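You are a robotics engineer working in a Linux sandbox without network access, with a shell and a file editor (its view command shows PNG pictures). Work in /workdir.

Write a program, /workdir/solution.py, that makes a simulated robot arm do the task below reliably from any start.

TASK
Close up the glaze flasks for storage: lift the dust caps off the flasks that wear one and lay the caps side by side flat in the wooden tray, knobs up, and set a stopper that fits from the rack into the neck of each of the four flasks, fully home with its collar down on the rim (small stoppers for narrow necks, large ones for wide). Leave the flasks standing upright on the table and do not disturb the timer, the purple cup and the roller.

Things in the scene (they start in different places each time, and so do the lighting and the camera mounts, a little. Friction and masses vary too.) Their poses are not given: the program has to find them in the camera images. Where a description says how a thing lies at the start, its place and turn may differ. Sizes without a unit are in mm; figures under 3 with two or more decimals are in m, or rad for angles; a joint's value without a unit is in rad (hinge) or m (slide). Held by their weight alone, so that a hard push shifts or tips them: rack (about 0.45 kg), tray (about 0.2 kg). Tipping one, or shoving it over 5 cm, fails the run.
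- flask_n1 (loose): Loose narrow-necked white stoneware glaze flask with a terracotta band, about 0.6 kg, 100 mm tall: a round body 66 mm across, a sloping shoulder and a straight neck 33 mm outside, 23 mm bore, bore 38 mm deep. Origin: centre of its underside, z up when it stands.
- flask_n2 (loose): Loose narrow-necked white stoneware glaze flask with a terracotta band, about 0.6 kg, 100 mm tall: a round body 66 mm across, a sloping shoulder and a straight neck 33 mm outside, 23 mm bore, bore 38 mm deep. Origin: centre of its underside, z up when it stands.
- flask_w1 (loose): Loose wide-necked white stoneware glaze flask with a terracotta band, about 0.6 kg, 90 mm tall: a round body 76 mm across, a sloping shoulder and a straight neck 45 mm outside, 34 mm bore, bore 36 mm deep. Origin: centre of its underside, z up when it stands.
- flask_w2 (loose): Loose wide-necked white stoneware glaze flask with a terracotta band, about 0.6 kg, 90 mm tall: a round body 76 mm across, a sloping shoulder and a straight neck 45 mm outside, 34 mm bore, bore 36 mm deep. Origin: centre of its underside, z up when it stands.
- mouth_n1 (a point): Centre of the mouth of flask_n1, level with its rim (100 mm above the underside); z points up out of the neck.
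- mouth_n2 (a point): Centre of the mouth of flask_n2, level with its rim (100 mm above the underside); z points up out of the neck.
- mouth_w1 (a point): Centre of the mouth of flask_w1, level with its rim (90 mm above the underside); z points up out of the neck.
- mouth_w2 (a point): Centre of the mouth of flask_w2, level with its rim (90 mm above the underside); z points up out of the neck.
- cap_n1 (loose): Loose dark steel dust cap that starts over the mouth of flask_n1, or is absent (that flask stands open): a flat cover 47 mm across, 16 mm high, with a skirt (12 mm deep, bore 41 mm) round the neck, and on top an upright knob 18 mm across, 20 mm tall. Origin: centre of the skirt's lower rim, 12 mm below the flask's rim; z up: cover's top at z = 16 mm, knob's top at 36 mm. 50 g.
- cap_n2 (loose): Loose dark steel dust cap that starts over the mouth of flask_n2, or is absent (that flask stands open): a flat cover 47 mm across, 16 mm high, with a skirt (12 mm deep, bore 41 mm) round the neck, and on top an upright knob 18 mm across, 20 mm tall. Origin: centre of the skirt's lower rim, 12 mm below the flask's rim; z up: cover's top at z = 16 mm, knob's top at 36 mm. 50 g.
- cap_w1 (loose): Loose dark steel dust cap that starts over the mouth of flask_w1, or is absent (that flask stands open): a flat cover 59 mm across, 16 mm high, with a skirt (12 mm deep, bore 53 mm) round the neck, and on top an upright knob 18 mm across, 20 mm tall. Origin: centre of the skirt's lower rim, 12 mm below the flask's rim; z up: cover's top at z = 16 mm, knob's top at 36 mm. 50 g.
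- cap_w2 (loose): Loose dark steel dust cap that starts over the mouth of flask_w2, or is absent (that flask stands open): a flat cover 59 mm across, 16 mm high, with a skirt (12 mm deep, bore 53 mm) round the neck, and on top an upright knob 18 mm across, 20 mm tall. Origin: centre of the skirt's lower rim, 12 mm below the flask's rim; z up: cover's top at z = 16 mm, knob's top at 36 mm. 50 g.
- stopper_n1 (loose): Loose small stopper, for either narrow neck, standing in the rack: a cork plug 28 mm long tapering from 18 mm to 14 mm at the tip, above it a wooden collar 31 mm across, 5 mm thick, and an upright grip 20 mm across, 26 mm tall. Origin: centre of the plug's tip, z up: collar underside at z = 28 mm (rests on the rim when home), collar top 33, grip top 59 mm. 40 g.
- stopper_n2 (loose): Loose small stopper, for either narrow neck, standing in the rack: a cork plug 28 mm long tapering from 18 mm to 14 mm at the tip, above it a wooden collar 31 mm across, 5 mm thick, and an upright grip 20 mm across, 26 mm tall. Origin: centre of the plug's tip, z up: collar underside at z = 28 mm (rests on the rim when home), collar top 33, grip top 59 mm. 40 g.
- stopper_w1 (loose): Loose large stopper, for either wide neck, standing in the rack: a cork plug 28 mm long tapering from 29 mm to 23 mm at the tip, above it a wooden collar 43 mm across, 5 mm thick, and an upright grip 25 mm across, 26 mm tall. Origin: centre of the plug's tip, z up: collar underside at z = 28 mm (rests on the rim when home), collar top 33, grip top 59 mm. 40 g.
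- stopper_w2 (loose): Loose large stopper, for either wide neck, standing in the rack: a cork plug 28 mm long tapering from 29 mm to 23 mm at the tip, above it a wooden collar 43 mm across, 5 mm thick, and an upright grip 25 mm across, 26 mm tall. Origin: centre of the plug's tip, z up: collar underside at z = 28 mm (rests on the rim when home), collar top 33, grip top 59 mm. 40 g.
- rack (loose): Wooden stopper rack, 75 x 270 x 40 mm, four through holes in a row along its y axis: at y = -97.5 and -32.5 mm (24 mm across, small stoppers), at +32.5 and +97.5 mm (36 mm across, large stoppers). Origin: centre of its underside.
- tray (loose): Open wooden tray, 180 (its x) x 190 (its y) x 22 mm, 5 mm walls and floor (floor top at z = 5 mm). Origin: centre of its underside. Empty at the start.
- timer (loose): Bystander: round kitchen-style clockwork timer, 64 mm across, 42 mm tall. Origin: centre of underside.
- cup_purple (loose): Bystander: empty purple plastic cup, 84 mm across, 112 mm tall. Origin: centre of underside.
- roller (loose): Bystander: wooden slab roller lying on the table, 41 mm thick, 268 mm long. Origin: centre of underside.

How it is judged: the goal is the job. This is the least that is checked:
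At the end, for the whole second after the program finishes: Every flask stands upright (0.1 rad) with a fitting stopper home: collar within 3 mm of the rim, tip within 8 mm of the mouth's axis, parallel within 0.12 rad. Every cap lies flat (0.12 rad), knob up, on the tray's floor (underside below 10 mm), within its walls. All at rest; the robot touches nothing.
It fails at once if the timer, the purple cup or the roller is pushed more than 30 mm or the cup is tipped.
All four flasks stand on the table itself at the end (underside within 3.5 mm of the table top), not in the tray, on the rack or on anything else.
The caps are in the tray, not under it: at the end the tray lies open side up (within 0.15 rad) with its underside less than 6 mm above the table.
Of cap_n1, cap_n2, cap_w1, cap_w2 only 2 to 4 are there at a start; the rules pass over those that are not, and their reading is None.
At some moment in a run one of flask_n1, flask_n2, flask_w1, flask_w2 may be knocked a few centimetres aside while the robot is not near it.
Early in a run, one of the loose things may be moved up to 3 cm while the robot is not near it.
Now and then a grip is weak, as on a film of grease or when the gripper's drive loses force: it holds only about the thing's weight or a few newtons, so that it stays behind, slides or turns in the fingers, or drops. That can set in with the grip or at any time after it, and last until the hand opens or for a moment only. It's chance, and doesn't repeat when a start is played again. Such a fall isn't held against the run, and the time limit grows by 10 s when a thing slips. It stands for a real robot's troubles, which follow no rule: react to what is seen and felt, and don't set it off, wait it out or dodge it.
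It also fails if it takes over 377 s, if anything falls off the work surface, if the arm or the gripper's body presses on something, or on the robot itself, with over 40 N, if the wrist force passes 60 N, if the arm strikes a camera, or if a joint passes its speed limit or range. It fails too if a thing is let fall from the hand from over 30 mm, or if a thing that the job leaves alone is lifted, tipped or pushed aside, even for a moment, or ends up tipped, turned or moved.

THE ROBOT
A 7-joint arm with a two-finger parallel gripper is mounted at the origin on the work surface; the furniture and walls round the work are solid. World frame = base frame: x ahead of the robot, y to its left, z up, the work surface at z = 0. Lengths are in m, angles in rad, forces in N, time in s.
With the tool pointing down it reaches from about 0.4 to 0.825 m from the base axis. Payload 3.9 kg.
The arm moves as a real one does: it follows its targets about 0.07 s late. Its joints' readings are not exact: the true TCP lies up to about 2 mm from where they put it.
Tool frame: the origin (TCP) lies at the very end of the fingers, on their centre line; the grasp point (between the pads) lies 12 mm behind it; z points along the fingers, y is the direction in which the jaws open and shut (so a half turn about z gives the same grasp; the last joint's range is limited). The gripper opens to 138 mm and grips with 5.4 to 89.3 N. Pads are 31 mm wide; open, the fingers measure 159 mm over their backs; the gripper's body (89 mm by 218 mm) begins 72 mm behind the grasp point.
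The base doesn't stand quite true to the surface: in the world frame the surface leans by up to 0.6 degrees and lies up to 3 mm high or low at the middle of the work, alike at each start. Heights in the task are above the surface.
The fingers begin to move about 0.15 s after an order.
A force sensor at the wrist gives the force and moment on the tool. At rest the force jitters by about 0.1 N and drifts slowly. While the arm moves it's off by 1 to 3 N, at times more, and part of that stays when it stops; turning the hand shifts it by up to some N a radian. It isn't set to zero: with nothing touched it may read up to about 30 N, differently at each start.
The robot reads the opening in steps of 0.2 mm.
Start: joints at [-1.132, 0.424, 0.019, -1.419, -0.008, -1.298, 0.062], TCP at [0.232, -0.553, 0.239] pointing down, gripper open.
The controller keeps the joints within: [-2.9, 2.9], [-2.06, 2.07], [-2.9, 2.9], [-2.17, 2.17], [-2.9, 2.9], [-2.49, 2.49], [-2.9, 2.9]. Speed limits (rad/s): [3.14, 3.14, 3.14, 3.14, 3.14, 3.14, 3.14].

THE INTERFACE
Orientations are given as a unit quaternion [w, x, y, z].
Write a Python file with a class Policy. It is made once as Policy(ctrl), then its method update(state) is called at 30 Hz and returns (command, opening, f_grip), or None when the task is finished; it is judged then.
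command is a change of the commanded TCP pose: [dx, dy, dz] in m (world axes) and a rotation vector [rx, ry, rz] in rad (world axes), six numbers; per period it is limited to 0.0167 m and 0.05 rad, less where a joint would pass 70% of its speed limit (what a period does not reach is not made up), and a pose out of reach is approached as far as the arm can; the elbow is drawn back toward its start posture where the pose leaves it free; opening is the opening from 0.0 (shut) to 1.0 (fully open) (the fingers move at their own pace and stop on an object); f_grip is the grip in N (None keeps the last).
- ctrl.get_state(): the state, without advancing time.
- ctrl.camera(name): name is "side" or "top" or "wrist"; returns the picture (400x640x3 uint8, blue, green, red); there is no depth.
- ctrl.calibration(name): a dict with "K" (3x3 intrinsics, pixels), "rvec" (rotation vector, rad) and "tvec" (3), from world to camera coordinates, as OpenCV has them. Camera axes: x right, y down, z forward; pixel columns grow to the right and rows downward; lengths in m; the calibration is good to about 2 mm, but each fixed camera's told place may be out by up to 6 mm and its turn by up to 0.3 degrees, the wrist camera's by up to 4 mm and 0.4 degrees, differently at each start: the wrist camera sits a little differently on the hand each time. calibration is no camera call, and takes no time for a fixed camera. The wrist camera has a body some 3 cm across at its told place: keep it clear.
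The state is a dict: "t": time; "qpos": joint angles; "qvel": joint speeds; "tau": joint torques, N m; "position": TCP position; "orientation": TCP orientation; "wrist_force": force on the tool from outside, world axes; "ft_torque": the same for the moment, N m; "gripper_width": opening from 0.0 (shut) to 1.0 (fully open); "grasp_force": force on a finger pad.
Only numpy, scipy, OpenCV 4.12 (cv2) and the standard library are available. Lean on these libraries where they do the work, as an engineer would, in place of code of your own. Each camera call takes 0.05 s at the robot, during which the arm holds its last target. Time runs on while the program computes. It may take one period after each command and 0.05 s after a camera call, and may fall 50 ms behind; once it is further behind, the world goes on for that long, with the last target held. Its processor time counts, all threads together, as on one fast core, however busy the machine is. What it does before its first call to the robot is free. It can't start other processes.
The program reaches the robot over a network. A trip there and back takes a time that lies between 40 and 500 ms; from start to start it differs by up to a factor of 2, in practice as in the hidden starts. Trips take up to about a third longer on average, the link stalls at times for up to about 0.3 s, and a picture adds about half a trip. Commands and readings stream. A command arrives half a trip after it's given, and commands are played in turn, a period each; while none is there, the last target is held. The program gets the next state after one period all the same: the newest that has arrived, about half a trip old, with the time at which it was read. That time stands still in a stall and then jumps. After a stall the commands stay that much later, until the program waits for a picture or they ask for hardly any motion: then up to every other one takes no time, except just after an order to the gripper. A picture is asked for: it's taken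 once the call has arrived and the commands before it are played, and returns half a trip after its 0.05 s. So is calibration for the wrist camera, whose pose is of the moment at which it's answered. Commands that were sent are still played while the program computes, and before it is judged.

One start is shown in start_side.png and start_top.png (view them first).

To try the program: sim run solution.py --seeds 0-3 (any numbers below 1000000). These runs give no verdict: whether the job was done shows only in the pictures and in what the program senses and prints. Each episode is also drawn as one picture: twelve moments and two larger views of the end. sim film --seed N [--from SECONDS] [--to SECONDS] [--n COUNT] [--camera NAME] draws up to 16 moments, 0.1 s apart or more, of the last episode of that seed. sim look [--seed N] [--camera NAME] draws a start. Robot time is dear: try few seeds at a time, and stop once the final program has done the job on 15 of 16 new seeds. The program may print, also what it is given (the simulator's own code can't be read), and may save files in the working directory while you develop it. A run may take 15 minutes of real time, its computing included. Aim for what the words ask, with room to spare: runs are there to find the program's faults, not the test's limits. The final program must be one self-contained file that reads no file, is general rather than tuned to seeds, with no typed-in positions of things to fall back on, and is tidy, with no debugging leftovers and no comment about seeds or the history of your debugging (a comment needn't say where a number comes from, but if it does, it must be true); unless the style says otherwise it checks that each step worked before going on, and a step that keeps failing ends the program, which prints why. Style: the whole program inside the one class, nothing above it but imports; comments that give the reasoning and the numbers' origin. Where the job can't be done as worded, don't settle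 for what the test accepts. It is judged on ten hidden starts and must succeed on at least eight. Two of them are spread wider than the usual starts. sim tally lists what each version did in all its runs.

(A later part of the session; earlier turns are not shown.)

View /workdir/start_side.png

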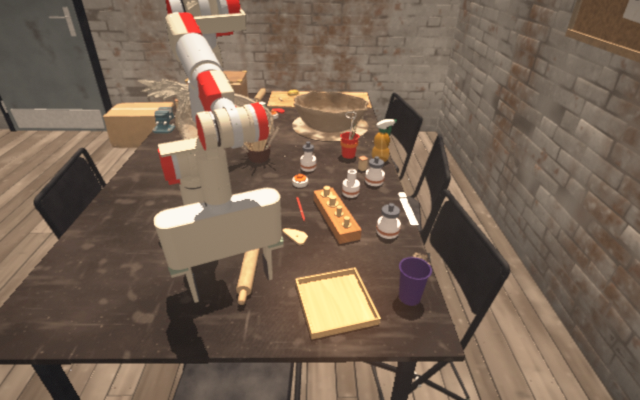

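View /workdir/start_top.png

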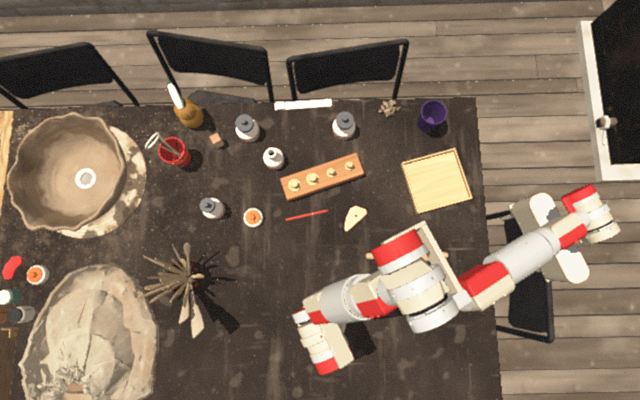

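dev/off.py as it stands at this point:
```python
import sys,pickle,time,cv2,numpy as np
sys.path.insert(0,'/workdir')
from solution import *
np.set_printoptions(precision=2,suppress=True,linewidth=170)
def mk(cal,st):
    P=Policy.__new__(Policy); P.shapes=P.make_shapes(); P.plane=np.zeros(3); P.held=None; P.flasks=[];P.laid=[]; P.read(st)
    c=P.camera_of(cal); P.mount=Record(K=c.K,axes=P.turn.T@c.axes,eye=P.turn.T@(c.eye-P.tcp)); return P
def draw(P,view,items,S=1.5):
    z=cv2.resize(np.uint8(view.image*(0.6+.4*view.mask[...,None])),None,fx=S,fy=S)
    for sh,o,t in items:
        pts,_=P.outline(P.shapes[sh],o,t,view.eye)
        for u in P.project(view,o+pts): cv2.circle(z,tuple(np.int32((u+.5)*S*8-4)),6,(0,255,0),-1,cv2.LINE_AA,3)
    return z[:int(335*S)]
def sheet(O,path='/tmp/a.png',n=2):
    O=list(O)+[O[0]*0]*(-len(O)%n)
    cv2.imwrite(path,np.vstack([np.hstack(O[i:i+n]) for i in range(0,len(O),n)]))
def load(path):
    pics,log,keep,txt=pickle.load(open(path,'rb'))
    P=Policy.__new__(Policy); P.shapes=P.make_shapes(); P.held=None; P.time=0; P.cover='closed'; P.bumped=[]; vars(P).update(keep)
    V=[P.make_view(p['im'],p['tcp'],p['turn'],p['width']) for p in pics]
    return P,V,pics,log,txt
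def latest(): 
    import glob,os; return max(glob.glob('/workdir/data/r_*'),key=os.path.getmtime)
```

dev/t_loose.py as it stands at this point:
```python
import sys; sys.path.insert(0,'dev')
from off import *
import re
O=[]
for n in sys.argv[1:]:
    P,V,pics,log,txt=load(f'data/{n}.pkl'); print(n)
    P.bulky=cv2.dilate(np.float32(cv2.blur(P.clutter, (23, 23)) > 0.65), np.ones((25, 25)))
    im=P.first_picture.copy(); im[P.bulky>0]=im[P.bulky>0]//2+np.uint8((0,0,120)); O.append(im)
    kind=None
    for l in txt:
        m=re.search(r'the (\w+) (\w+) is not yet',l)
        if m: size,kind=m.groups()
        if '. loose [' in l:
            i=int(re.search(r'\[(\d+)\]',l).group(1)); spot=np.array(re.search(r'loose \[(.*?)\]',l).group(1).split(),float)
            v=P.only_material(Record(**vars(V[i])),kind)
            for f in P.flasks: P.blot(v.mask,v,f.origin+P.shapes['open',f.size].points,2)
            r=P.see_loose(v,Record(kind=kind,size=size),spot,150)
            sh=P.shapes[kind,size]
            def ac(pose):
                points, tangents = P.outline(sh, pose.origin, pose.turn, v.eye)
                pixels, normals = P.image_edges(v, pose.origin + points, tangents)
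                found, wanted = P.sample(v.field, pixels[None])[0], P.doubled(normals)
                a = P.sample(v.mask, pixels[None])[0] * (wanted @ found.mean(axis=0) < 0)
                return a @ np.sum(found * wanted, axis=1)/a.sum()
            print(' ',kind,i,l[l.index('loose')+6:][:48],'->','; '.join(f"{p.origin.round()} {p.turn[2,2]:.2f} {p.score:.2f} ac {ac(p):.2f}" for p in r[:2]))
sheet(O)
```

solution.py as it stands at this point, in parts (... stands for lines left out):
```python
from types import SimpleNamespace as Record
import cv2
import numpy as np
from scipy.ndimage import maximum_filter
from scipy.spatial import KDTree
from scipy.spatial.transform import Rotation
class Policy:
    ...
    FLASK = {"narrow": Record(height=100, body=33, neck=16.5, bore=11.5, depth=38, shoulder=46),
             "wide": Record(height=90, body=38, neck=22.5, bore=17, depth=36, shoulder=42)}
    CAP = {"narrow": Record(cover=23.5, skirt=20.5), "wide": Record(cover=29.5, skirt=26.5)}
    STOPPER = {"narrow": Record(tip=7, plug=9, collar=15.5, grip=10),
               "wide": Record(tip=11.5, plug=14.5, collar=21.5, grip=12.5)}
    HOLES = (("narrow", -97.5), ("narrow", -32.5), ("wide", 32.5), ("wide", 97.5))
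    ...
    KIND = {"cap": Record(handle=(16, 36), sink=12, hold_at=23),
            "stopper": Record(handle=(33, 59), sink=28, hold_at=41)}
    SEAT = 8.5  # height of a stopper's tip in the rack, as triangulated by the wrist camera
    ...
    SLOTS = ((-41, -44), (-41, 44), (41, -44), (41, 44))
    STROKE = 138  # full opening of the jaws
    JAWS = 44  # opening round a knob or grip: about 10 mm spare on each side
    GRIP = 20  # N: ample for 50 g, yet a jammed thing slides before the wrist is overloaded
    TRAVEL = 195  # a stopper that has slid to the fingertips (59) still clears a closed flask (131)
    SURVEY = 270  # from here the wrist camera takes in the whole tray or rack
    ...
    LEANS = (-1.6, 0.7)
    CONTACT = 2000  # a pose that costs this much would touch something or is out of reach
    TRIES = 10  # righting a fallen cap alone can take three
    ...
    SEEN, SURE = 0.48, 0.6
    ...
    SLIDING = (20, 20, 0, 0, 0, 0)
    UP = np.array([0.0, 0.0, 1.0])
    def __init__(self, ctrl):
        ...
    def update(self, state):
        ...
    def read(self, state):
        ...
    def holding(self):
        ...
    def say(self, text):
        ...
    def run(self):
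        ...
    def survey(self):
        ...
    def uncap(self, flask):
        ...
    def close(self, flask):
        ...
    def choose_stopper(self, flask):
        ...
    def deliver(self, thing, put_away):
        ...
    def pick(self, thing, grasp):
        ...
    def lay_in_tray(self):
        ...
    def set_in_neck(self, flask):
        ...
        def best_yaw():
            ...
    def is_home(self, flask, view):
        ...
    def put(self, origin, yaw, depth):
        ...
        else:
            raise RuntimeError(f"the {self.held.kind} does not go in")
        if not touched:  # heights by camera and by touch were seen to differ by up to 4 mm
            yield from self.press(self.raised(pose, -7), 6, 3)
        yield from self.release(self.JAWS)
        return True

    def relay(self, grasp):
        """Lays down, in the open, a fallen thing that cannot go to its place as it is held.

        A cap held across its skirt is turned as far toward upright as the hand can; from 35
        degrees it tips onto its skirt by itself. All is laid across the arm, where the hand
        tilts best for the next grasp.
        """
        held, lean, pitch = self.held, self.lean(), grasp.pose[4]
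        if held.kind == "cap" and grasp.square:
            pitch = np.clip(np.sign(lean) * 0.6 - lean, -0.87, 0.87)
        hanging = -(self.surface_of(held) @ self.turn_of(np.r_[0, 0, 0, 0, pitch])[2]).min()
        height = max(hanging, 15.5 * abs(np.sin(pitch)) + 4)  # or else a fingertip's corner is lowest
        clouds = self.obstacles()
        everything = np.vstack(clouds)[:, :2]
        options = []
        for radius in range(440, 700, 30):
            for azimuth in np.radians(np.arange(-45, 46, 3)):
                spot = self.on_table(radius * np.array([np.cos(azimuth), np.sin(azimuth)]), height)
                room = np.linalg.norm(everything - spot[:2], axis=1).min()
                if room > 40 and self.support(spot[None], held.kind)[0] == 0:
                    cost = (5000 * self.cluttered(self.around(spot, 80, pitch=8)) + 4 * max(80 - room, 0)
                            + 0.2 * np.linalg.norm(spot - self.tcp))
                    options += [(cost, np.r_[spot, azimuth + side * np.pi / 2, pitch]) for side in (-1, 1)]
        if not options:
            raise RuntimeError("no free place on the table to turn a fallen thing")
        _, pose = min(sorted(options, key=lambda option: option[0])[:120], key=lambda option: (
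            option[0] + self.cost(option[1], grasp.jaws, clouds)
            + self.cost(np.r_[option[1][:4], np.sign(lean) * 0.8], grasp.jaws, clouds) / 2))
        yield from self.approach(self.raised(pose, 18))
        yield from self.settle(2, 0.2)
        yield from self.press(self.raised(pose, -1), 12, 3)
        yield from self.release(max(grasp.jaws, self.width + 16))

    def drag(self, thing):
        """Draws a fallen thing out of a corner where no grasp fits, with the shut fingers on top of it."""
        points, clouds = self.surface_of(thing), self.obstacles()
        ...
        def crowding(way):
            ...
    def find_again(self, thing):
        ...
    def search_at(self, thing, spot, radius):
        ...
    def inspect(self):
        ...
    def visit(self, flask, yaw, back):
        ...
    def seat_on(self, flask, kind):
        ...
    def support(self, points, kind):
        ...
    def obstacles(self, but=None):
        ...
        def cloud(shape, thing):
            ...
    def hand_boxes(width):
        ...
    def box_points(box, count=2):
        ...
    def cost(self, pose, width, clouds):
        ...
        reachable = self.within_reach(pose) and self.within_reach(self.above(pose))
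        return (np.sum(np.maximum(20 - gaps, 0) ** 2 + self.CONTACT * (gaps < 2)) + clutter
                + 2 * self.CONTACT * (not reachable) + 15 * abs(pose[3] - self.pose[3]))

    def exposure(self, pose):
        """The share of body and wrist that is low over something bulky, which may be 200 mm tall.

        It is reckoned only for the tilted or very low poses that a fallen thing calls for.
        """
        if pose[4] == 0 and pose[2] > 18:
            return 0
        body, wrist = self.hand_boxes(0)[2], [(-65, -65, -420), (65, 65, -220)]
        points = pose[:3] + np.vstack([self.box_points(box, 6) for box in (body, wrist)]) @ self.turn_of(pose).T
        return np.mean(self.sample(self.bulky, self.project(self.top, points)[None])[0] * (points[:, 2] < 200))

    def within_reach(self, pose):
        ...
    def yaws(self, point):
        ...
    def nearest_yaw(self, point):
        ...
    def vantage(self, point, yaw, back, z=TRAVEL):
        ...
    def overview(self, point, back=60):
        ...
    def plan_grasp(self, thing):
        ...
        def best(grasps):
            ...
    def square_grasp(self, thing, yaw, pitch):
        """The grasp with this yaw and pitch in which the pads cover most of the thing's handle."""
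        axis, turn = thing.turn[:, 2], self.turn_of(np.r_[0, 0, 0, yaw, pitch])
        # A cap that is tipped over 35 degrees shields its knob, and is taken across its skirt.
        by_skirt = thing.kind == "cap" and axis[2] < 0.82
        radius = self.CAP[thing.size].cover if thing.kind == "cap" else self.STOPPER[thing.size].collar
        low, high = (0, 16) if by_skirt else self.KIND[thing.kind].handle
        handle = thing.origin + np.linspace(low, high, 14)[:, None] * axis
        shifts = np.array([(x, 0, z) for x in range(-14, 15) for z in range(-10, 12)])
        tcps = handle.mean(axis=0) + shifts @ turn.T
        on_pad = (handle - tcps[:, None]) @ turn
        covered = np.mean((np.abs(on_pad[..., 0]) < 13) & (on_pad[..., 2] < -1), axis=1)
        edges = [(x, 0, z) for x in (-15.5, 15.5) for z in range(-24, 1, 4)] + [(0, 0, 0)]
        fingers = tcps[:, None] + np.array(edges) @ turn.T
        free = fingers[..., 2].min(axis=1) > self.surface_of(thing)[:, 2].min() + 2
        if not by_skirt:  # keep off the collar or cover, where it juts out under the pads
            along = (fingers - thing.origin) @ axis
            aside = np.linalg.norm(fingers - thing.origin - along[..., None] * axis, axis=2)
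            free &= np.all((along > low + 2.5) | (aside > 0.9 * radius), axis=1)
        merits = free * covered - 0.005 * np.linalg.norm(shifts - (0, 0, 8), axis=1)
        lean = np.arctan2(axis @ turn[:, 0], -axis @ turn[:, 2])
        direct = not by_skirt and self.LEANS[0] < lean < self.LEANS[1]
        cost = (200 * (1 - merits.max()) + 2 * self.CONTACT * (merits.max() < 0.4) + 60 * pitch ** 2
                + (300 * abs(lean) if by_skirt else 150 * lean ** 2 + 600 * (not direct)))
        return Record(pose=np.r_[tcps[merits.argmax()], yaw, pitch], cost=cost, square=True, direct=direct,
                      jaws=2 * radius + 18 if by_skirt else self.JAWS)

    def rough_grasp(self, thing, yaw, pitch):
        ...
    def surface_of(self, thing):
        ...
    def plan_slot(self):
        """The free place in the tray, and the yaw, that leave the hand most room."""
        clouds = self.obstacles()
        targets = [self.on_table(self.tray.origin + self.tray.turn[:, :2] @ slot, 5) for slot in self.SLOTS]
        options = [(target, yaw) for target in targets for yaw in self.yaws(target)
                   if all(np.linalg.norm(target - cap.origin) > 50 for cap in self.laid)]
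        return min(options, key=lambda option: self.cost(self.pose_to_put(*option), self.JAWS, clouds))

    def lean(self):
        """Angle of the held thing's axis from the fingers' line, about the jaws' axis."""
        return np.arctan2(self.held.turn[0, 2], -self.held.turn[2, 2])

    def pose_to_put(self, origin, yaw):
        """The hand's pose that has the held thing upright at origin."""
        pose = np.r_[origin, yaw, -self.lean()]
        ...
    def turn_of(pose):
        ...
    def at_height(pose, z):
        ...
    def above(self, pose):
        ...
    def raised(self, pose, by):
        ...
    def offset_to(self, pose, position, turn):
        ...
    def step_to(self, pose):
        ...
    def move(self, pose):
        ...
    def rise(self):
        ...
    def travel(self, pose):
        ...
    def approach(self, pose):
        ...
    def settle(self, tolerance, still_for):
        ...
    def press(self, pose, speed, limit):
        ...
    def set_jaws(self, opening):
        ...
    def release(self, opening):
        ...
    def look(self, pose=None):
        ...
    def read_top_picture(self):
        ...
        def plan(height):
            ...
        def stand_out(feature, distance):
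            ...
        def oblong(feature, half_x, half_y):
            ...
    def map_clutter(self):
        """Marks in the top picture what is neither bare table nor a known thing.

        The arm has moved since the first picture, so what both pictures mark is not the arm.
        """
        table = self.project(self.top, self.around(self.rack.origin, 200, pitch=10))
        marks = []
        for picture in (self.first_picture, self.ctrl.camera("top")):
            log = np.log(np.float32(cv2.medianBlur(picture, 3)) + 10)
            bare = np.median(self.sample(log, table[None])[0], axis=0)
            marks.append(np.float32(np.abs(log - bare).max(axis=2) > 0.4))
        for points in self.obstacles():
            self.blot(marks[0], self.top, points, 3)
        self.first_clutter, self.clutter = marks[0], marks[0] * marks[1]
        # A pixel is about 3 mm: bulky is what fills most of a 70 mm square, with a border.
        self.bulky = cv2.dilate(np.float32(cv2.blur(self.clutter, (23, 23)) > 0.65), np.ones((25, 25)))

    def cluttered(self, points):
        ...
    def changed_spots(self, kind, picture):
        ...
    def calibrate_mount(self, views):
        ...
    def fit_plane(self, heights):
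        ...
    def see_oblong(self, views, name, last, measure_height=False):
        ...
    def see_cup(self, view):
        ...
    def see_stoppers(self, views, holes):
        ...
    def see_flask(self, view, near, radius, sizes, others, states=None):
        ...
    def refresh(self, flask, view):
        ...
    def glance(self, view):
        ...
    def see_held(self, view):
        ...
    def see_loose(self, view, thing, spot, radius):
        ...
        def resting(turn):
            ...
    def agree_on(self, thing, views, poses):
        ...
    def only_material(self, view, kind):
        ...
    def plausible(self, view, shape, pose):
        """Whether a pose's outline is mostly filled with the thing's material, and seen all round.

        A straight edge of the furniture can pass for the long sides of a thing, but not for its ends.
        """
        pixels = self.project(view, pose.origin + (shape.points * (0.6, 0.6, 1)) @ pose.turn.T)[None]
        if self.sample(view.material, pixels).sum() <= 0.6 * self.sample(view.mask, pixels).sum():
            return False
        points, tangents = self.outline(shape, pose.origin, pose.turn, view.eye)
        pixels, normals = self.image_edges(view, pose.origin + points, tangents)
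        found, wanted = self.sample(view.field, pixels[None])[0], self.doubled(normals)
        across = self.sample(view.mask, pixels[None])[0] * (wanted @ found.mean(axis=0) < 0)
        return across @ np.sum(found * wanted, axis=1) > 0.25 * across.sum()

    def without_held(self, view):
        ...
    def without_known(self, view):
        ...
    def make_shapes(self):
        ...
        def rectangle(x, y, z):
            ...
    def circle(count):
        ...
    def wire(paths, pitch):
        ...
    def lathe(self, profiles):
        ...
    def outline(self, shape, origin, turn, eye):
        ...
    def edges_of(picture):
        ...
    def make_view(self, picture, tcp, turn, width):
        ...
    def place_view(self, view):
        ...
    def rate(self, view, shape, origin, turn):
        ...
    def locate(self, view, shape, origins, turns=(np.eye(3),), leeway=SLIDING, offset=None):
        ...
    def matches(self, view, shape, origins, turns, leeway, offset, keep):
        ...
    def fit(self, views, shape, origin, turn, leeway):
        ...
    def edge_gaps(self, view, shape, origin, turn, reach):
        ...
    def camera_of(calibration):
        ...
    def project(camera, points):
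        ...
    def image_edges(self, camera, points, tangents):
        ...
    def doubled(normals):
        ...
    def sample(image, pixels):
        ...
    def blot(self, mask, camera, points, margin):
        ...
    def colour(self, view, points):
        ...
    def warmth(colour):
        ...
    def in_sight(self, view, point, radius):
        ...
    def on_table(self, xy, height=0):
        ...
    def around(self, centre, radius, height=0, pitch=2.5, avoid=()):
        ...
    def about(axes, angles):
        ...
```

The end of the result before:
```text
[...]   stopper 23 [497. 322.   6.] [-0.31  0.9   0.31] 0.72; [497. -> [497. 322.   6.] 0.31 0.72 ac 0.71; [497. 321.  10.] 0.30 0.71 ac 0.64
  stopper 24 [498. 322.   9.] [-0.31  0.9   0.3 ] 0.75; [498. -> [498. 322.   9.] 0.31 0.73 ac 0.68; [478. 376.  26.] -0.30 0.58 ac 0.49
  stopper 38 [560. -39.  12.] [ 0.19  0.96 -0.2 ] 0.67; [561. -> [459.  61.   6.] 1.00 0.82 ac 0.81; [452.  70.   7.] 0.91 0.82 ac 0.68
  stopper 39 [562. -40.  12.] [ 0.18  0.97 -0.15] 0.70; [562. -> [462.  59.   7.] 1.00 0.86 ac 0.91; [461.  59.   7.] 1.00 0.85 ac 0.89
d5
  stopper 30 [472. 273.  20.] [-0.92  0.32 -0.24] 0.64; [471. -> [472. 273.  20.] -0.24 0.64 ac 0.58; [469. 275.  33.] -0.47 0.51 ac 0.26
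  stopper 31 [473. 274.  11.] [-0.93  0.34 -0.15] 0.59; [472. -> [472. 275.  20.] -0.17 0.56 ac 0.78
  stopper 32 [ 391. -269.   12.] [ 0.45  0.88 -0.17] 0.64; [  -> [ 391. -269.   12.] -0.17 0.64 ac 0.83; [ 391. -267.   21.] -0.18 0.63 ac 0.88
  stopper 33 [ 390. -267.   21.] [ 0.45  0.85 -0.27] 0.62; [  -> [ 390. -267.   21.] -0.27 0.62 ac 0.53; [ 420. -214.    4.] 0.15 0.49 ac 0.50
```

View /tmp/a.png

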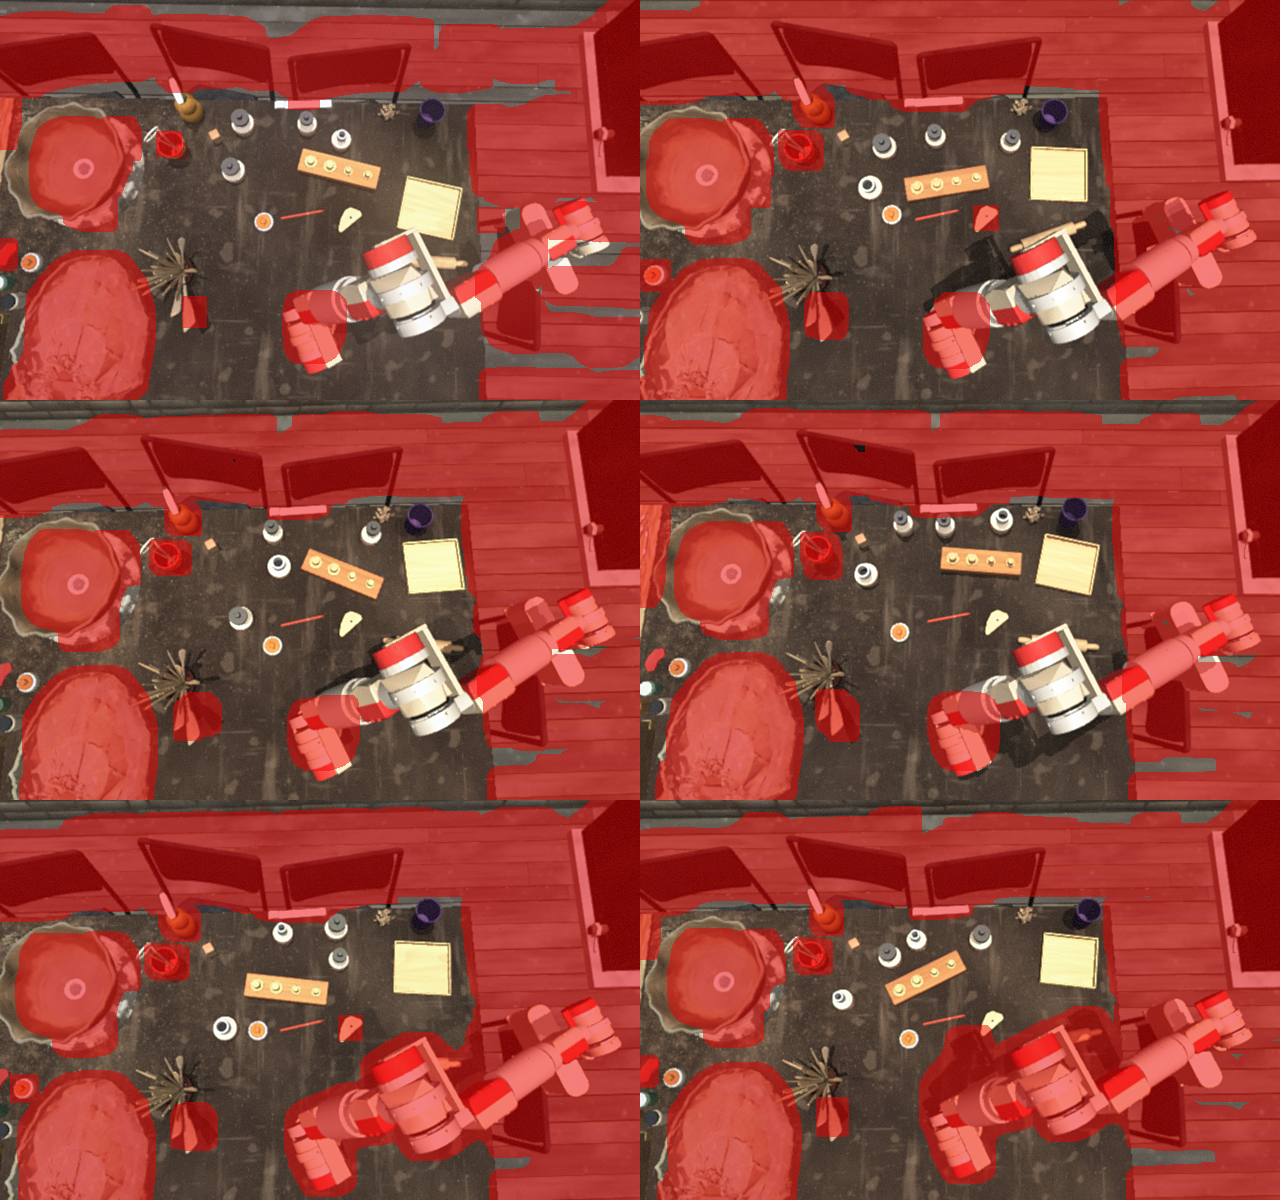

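```bash
cd /workdir && python3 - <<'E'
s=open('solution.py').read()
def rep(a,b,n=1):
    global s
    assert s.count(a)==n,(a,s.count(a)); s=s.replace(a,b)
rep("(23, 23)) > 0.65)","(23, 23)) > 0.55)")
rep("> 0.25 * across.sum()","> 0.33 * across.sum()")
rep('''        """Whether a pose's outline is mostly filled with the thing's material, and seen all round.
''','''        """Whether a pose is where the table was bare, filled with the thing's material and seen all round.
''')
rep('''        pixels = self.project(view, pose.origin + (shape.points * (0.6, 0.6, 1)) @ pose.turn.T)[None]
        if self.sample(view.material, pixels).sum() <= 0.6 * self.sample(view.mask, pixels).sum():
            return False
''','''        inside = pose.origin + (shape.points * (0.6, 0.6, 1)) @ pose.turn.T
        material, visible = (self.sample(image, self.project(view, inside)[None]).sum()
                             for image in (view.material, view.mask))
        if material <= 0.6 * visible or self.cluttered(inside) > 0.7:
            return False
''')
open('solution.py','w').write(s)
E
sed -i 's/> 0.65), np/> 0.55), np/' dev/t_loose.py; python3 dev/t_loose.py f6 f9 | cut -c1-170
cat > dev/t_plan.py <<'E'
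import sys; sys.path.insert(0,'dev')
from off import *
def prep(n):
    P,V,pics,log,txt=load(f'data/{n}.pkl'); P.bulky=cv2.dilate(np.float32(cv2.blur(P.clutter, (23, 23)) > 0.55), np.ones((25, 25))); P.say=print
    return P,pics
def thing(kind,size,o,ax):
    ax=np.array(ax)/np.linalg.norm(ax); return Record(kind=kind,size=size,origin=np.array(o),turn=Policy.about('yz',(np.arccos(ax[2]),np.arctan2(ax[1],ax[0]))))
O=[]
for n,t in (('f7',thing('cap','narrow',[520.3,-211.5,25],[.59,-.56,-.57])),('f7',thing('cap','narrow',[400.5,385.2,25.1],[.11,.79,-.6])),('f9',thing('cap','narrow',[716.5,3.5,24.6],[.31,.75,-.59])),
   ('f8',thing('stopper','wide',[460.4,133.1,10.9],[-.33,.9,.3])),('d4',thing('stopper','wide',[495,320,9],[-.3,.91,.3])),('d5',thing('stopper','narrow',[390.3,-267.5,19.4],[.45,.85,-.26]))):
    P,pics=prep(n); P.pose=np.r_[t.origin[:2],195,0,0]; t0=time.time(); g=P.plan_grasp(t); print(n,g,'exp',P.exposure(g.pose),time.time()-t0)
    turn=P.turn_of(g.pose); P.held=Record(kind=t.kind,size=t.size,turn=turn.T@t.turn,origin=turn.T@(t.origin-g.pose[:3])); P.tcp=g.pose[:3]; P.pose=g.pose
    got=[]
    def ap(p): got.append(p); yield 0
    P.approach=ap; t0=time.time(); next(P.relay(g)); p=P.raised(got[0],-18); print('   relay',p,P.exposure(p),P.cost(p,g.jaws,P.obstacles()),time.time()-t0)
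    im=P.first_picture.copy(); im[P.bulky>0]=im[P.bulky>0]//2+np.uint8((0,0,120))
    for q,c in((g.pose,(0,255,0)),(p,(255,255,0))):
        for b in list(P.hand_boxes(g.jaws))+[[(-65, -65, -420), (65, 65, -220)]]:
            for u in P.project(P.top,q[:3]+P.box_points(b,4)@P.turn_of(q).T): cv2.circle(im,tuple(np.int32(u)),1,c,-1)
    O.append(im)
sheet(O)
E
python3 dev/t_plan.py
```

View /tmp/a.png

```text
f6
  cap 7 [772.  -4.  24.] [-0.97 -0.06 -0.22] 0.55; [773. -> 
  cap 8 [760.  27.  21.] [1.   0.05 0.03] 0.63; [761.  2 -> [786. 101.  35.] -0.98 0.47 ac 0.38; [784. 102.  35.] -0.98 0.44 ac 0.40
  cap 9 [801.  21.  24.] [ 0.4  -0.9  -0.19] 0.61; [791. -> [801.  87.  29.] -0.61 0.49 ac 0.48; [801.  89.  26.] -0.54 0.43 ac 0.41
  cap 10 [ 216. -622.   21.] [-0.05 -0.97  0.23] 0.71; [  -> 
  cap 11 [ 246. -634.   22.] [-0.03 -1.    0.03] 0.57; [  -> 
  cap 12 [ 289. -628.   25.] [-0.97 -0.01 -0.26] 0.64; [  -> 
  cap 13 [ 334. -633.   21.] [-1.    0.04  0.01] 0.65; [  -> 
  cap 14 [ 296. -601.   25.] [-0.94  0.18 -0.28] 0.43 -> 
  cap 15 [ 228. -570.   25.] [ 0.01 -0.97 -0.22] 0.62; [  -> 
  cap 16 [ 202. -606.   20.] [-0.04 -0.98  0.2 ] 0.73; [  -> 
  cap 17 [ 179. -577.   25.] [ 0.   -0.94 -0.35] 0.62; [  -> 
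f9
  cap 8 [666.  61.  85.] [ 0.   -0.03  1.  ] 0.90; [666. -> 
  cap 9 [666.  63.  90.] [-0.01  0.14  0.99] 0.83; [666. -> [642. 200.   3.] 0.98 0.58 ac 0.59; [642. 200.   3.] 0.98 0.55 ac 0.56
  cap 12 [715.   3.  24.] [ 0.36  0.73 -0.58] 0.65; [715. -> [715.   3.  28.] -0.57 0.66 ac 0.64; [715.   3.  24.] -0.58 0.65 ac 0.60
  cap 13 [762.  -3.  19.] [0.99 0.06 0.11] 0.83; [759.  4 -> [717.   3.  24.] -0.58 0.64 ac 0.52; [717.   3.  24.] -0.58 0.63 ac 0.51
  cap 14 [853.  68.  19.] [-0.47  0.88  0.06] 0.70; [847. -> [718.   7.  34.] -0.99 0.45 ac 0.34
  cap 15 [835.  75.  19.] [-0.2   0.98  0.01] 0.68; [838. -> 
  cap 16 [758.  91.  19.] [ 1.    0.05 -0.01] 0.70; [758. -> 
  cap 17 [822. -41.  23.] [-0.96 -0.14 -0.23] 0.67; [806. -> [716.   2.  28.] -0.57 0.60 ac 0.53; [716.   2.  28.] -0.56 0.59 ac 0.51
  cap 18 [767. -81.  23.] [ 0.97  0.01 -0.23] 0.61; [824. -> 
  cap 19 [ 836. -116.   22.] [-0.97 -0.14 -0.22] 0.70; [  -> 
  cap 20 [794.  53.  19.] [-0.12  0.99  0.02] 0.64; [785. -> 
  cap 21 [757. 124.  19.] [ 1.    0.07 -0.02] 0.63; [821. -> 
  cap 22 [ 368. -341.   27.] [ 0.58  0.57 -0.59] 0.64; [  -> [ 368. -341.   27.] -0.59 0.64 ac 0.56; [ 368. -341.   30.] -0.58 0.63 ac 0.54
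  cap 23 [ 367. -340.   27.] [ 0.52  0.63 -0.58] 0.66; [  -> [ 367. -340.   27.] -0.58 0.66 ac 0.60; [ 366. -340.   30.] -0.59 0.65 ac 0.64
  cap 24 [ 397. -313.   -2.] [-0.06 -0.08  1.  ] 0.81; [  -> [ 397. -313.    4.] 0.99 0.79 ac 0.73; [ 396. -313.    4.] 1.00 0.79 ac 0.74
  cap 25 [ 397. -315.    4.] [0.01 0.04 1.  ] 0.81; [ 396 -> [ 397. -315.    4.] 1.00 0.81 ac 0.81; [ 396. -315.   -2.] 1.00 0.81 ac 0.82
f7 namespace(pose=array([ 532.69, -215.82,    7.72,    0.26,   -0.45]), jaws=np.float64(61.683480773866506), square=False, direct=False, cost=np.float64(1291.5732679760572), blocked=np.False_) exp 0.0 0.20656371116638184
   relay [332.34 332.34   8.03   2.36  -0.45] 0.0 47.11847435301071 0.7470979690551758
f7 namespace(pose=array([401.91, 395.3 ,  12.13,   1.43,  -0.44]), cost=np.float64(901.6964956548882), square=True, direct=False, jaws=65.0, blocked=np.False_) exp 0.0023148148 0.14189815521240234
   relay [459.62 459.62  14.92   2.36  -0.87] 0.28493923 986.2577936370421 0.7309560775756836
f9 namespace(pose=array([718.97,   9.48,   7.3 ,  -1.83,   0.45]), jaws=np.float64(61.42374614674554), square=False, direct=False, cost=np.float64(2884.6172479812485), blocked=np.False_) exp 0.30664515 0.25623583793640137
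   relay [494.8  189.94   8.77   1.94   0.45] 0.00094039354 148.24056770595791 0.6986649036407471
f8 namespace(pose=array([450.8 , 159.75,   3.22,   0.  ,   0.  ]), jaws=np.float64(77.07073135623094), square=False, direct=False, cost=np.float64(1279.2043073268496), blocked=np.False_) exp 0.0 0.3078892230987549
   relay [374.77 374.77   4.16  -0.79   0.  ] 0.020833334 246.6357186249092 0.6300599575042725
d4 namespace(pose=array([479.38, 367.39,  18.74,  -1.25,   0.  ]), cost=np.float64(317.86802447493733), square=True, direct=np.True_, jaws=44, blocked=np.False_) exp 0 0.17339444160461426
   relay [ 494.8  -189.94   19.02    1.2     0.  ] 0 36.84934911487244 0.6033415794372559
d5 namespace(pose=array([ 413.23, -224.18,    2.52,   -2.06,   -0.35]), cost=np.float64(790.3685487139919), square=True, direct=np.True_, jaws=44, blocked=np.False_) exp 0.05577257 0.18704581260681152
   relay [ 511.94 -137.17    6.2     1.31   -0.35] 0.0 52.73350097335491 0.8179178237915039
```

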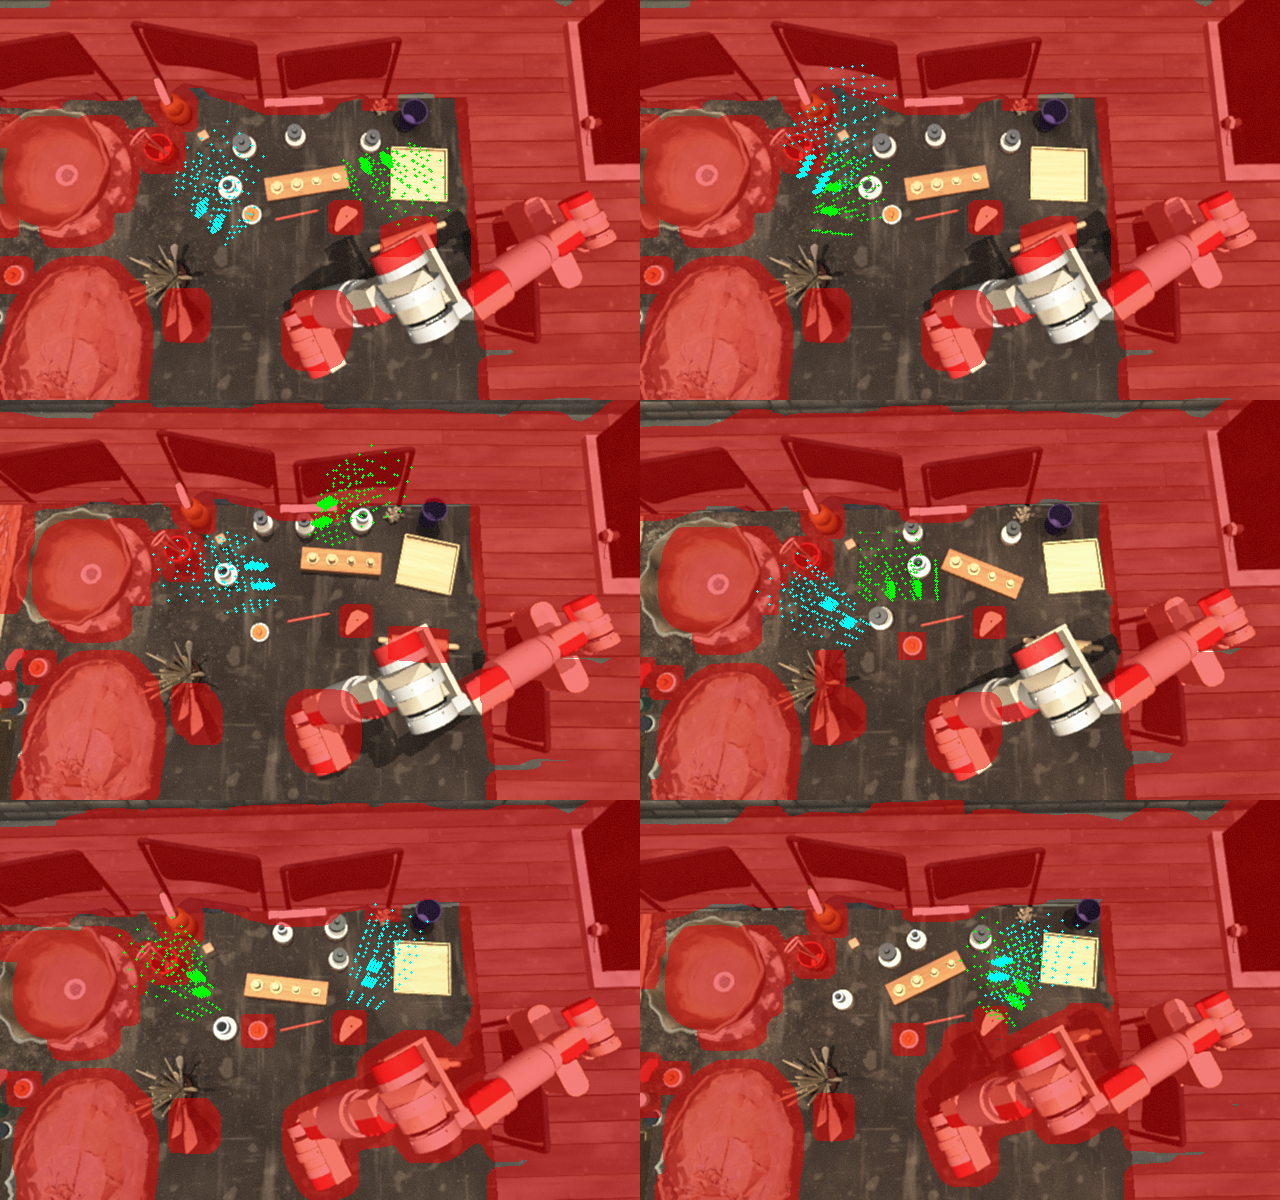

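```bash
cd /workdir && python3 - <<'E'
s=open('solution.py').read()
def rep(a,b,n=1):
    global s
    assert s.count(a)==n,(a,s.count(a)); s=s.replace(a,b)
old=s[s.index("    def relay(self, grasp):"):s.index("        yield from self.approach(self.raised(pose, 18))")]
new='''    def relay(self, grasp):
        """Lays down, in the open, a fallen thing that cannot go to its place as it is held.

        A cap held across its skirt is turned as far toward upright as the hand can; from 35
        degrees it tips onto its skirt by itself. What stays on its side is laid where the
        next grasp has room to tilt.
        """
        held, lean, pitch = self.held, self.lean(), grasp.pose[4]
        next_pitch = 0.8 * np.sign(lean)
        if held.kind == "cap" and grasp.square:
            pitch, next_pitch = np.clip(np.sign(lean) * 0.6 - lean, -0.87, 0.87), 0
        hanging = -(self.surface_of(held) @ self.turn_of(np.r_[0, 0, 0, 0, pitch])[2]).min()
        height = max(hanging, 15.5 * abs(np.sin(pitch)) + 4)  # or else a fingertip's corner is lowest
        clouds = self.obstacles()
        everything = np.vstack(clouds)[:, :2]
        options = []
        for radius in range(420, 700, 30):
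            for azimuth in np.radians(np.arange(-54, 55, 3)):
                spot = self.on_table(radius * np.array([np.cos(azimuth), np.sin(azimuth)]), height)
                room = np.linalg.norm(everything - spot[:2], axis=1).min()
                if room > 40 and self.support(spot[None], held.kind)[0] == 0:
                    cost = (5000 * self.cluttered(self.around(spot, 70, pitch=8)) + 4 * max(80 - room, 0)
                            + 0.2 * np.linalg.norm(spot - self.tcp))
                    poses = [np.r_[spot, azimuth + turn, pitch] for turn in np.radians(range(-120, 121, 30))]
                    options += [(cost, pose) for pose in poses if self.within_reach(pose) and not self.exposure(pose)]
        if not options:
            raise RuntimeError("no free place on the table to turn a fallen thing")
        _, pose = min(sorted(options, key=lambda option: option[0])[:150], key=lambda option: (
            option[0] + self.cost(option[1], grasp.jaws, clouds)
            + self.cost(np.r_[option[1][:4], next_pitch], grasp.jaws, clouds) / 2))
'''
s=s.replace(old,new)
rep('''        It is reckoned only for the tilted or very low poses that a fallen thing calls for.
        """
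        if pose[4] == 0 and pose[2] > 18:''','''        It is reckoned only for what a fallen thing calls for: a tilt, or going lower than in the tray.
        """
        if pose[4] == 0 and pose[2] > self.on_table(pose, 25)[2]:''')
open('solution.py','w').write(s)
E
python3 dev/t_plan.py
```

View /tmp/a.png

```text
f7 namespace(pose=array([ 532.69, -215.82,    7.72,    0.26,   -0.45]), jaws=np.float64(61.683480773866506), square=False, direct=False, cost=np.float64(1291.5732679760572), blocked=np.False_) exp 0.0 0.2247941493988037
   relay [318.2  318.2    8.11   2.36  -0.45] 0.0 46.84266262989173 1.12664794921875
f7 namespace(pose=array([401.91, 395.3 ,  12.13,   1.43,  -0.44]), cost=np.float64(901.6964956548882), square=True, direct=False, jaws=65.0, blocked=np.False_) exp 0.0023148148 0.14477181434631348
   relay [ 557.54 -118.51   15.15    1.36   -0.87] 0.0 6003.8114379708195 0.3148503303527832
f9 namespace(pose=array([718.97,   9.48,   7.3 ,  -1.83,   0.45]), jaws=np.float64(61.42374614674554), square=False, direct=False, cost=np.float64(2884.6172479812485), blocked=np.False_) exp 0.30664515 0.3495469093322754
   relay [476.13 182.77   8.9    1.94   0.45] 0.0 101.483259975079 1.720301866531372
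f8 namespace(pose=array([450.8 , 159.75,   3.22,   0.  ,   0.  ]), jaws=np.float64(77.07073135623094), square=False, direct=False, cost=np.float64(1279.2043073268496), blocked=np.False_) exp 0.0 0.30856919288635254
   relay [405.69 108.7    3.6    2.36   0.  ] 0.0 38.1312403134223 1.321272850036621
d4 namespace(pose=array([479.49, 367.04,  18.24,  -1.25,  -0.09]), cost=np.float64(841.4975763813993), square=True, direct=np.True_, jaws=44, blocked=np.False_) exp 0.13700359 0.2969093322753906
   relay [ 513.57 -166.87   18.48    1.26   -0.09] 0.0 37.634747278269884 2.3112804889678955
d5 namespace(pose=array([ 413.23, -224.18,    2.52,   -2.06,   -0.35]), cost=np.float64(790.3685487139919), square=True, direct=np.True_, jaws=44, blocked=np.False_) exp 0.05577257 0.1672499179840088
   relay [ 521.6  -139.76    6.2     1.31   -0.35] 0.0 62.93992979796698 1.3208057880401611
```

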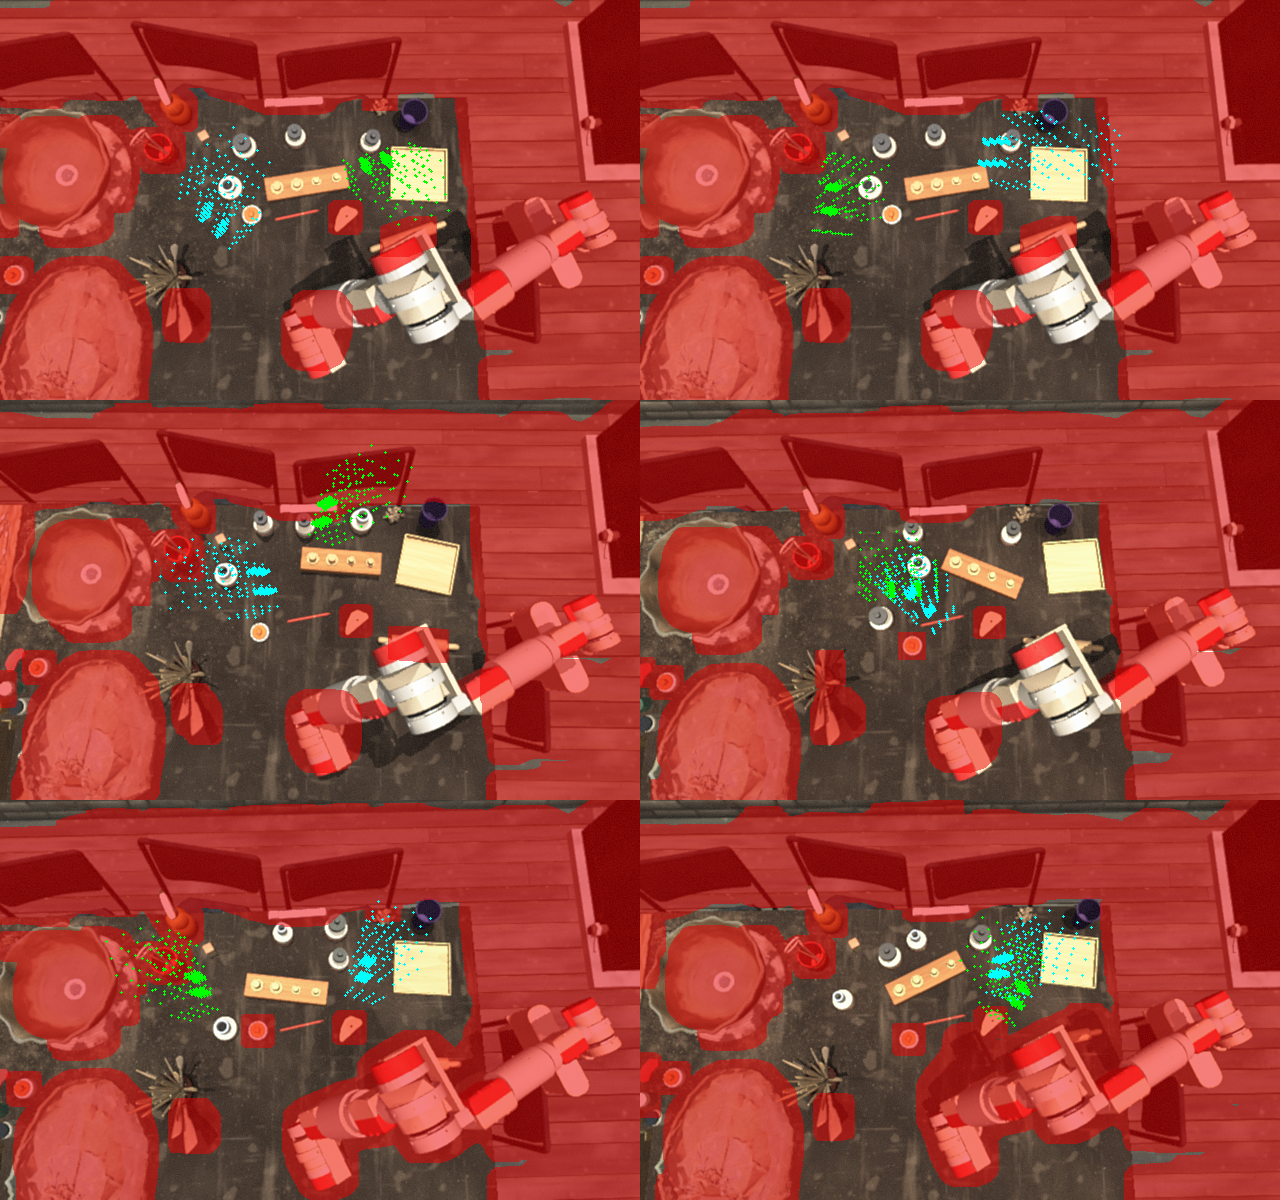

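```bash
cd /workdir && python3 - <<'E'
s=open('solution.py').read()
def rep(a,b,n=1):
    global s
    assert s.count(a)==n,(a,s.count(a)); s=s.replace(a,b)
old=s[s.index("    def relay(self, grasp):"):s.index("        yield from self.approach(self.raised(pose, 18))")]
new='''    def relay(self, grasp):
        """Lays down, in the open, a fallen thing that cannot go to its place as it is held.

        A cap held across its skirt is turned as far toward upright as the hand can: being
        much wider than its weight is high, it tips onto its skirt by itself from about 1 rad.
        What stays on its side is laid where the next grasp has room to tilt.
        """
        lean, tilts = self.lean(), []
        if self.held.kind == "cap" and grasp.square:
            pitches = [np.clip(0.6 * np.sign(lean) - lean, -limit, limit) for limit in (0.87, 0.7)]
            tilts = [(pitch, 0) for pitch in pitches if abs(lean + pitch) < 1]
        for pitch, next_pitch in tilts + [(grasp.pose[4], 0.7 * np.sign(lean))]:
            pose = self.plan_relay(pitch, next_pitch, grasp.jaws)
            if pose is not None:
                break
        else:
            raise RuntimeError("no free place on the table to turn a fallen thing")
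'''
s=s.replace(old,new)
rep('''    def lean(self):
''','''    def plan_relay(self, pitch, next_pitch, jaws):
        """A pose with this pitch that sets the held thing on bare table, or None if there is no room."""
        hanging = -(self.surface_of(self.held) @ self.turn_of(np.r_[0, 0, 0, 0, pitch])[2]).min()
        height = max(hanging, 15.5 * abs(np.sin(pitch)) + 4)  # or else a fingertip's corner is lowest
        clouds = self.obstacles()
        everything = np.vstack(clouds)[:, :2]
        options = []
        for radius in range(420, 700, 30):
            for azimuth in np.radians(np.arange(-54, 55, 3)):
                spot = self.on_table(radius * np.array([np.cos(azimuth), np.sin(azimuth)]), height)
                room = np.linalg.norm(everything - spot[:2], axis=1).min()
                if room > 40 and self.support(spot[None], self.held.kind)[0] == 0:
                    cost = (5000 * self.cluttered(self.around(spot, 70, pitch=8)) + 4 * max(80 - room, 0)
                            + 0.2 * np.linalg.norm(spot - self.tcp))
                    poses = [np.r_[spot, azimuth + turn, pitch] for turn in np.radians(range(-120, 121, 30))]
                    options += [(cost, pose) for pose in poses
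                                if cost < 1000 and self.within_reach(pose) and not self.exposure(pose)]
        options = [(cost + self.cost(pose, jaws, clouds), pose)
                   for cost, pose in sorted(options, key=lambda option: option[0])[:150]]
        options = [(cost + self.cost(np.r_[pose[:4], next_pitch], jaws, clouds) / 2, pose)
                   for cost, pose in options if cost < self.CONTACT]
        return min(options, key=lambda option: option[0])[1] if options else None

    def lean(self):
''')
rep('''        cost = (200 * (1 - merits.max()) + 2 * self.CONTACT * (merits.max() < 0.4) + 60 * pitch ** 2
                + (300 * abs(lean) if by_skirt else 150 * lean ** 2 + 600 * (not direct)))
''','''        cost = 200 * (1 - merits.max()) + 2 * self.CONTACT * (merits.max() < 0.4) + 60 * pitch ** 2
        if by_skirt:  # with more lean than 1.7 the cap cannot be righted in one go: see relay
            cost += 300 * abs(lean) + 600 * (abs(lean) > 1.7)
        else:
            cost += 150 * lean ** 2 + 600 * (not direct)
''')
open('solution.py','w').write(s)
E
python3 dev/t_plan.py
```

```text
f7 namespace(pose=array([ 532.69, -215.82,    7.72,    0.26,   -0.45]), jaws=np.float64(61.683480773866506), square=False, direct=False, cost=np.float64(1291.5732679760572), blocked=np.False_) exp 0.0 0.23277568817138672
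   relay [318.2  318.2    8.11   2.36  -0.45] 0.0 46.84266262989173 0.8854787349700928
f7 namespace(pose=array([400.83, 387.57,  13.36,   1.43,   0.52]), cost=np.float64(1241.598619258652), square=True, direct=False, jaws=65.0, blocked=np.False_) exp 0.20603886 0.1402571201324463
   relay [381.84 381.84  14.51  -0.26  -0.7 ] 0.0 25.41367116625381 0.8371493816375732
f9 namespace(pose=array([718.97,   9.48,   7.3 ,  -1.83,   0.45]), jaws=np.float64(61.42374614674554), square=False, direct=False, cost=np.float64(2884.6172479812485), blocked=np.False_) exp 0.30664515 0.2572488784790039
   relay [463.64 124.23   9.01  -1.31   0.45] 0.0 7.853981633974484 1.2315540313720703
f8 namespace(pose=array([450.8 , 159.75,   3.22,   0.  ,   0.  ]), jaws=np.float64(77.07073135623094), square=False, direct=False, cost=np.float64(1279.2043073268496), blocked=np.False_) exp 0.0 0.3029794692993164
   relay [381.84 381.84   4.15  -0.26   0.  ] 0.0 158.95443285408993 1.0011577606201172
d4 namespace(pose=array([479.49, 367.04,  18.24,  -1.25,  -0.09]), cost=np.float64(841.4975763813993), square=True, direct=np.True_, jaws=44, blocked=np.False_) exp 0.13700359 0.16412353515625
   relay [599.17 194.68  18.03  -0.21  -0.09] 0.0 19.17895212530625 1.22772216796875
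d5 namespace(pose=array([ 413.23, -224.18,    2.52,   -2.06,   -0.35]), cost=np.float64(790.3685487139919), square=True, direct=np.True_, jaws=44, blocked=np.False_) exp 0.05577257 0.16440057754516602
   relay [ 513.57 -166.87    6.26    1.26   -0.35] 0.0 49.714989300631245 1.1489381790161133
```

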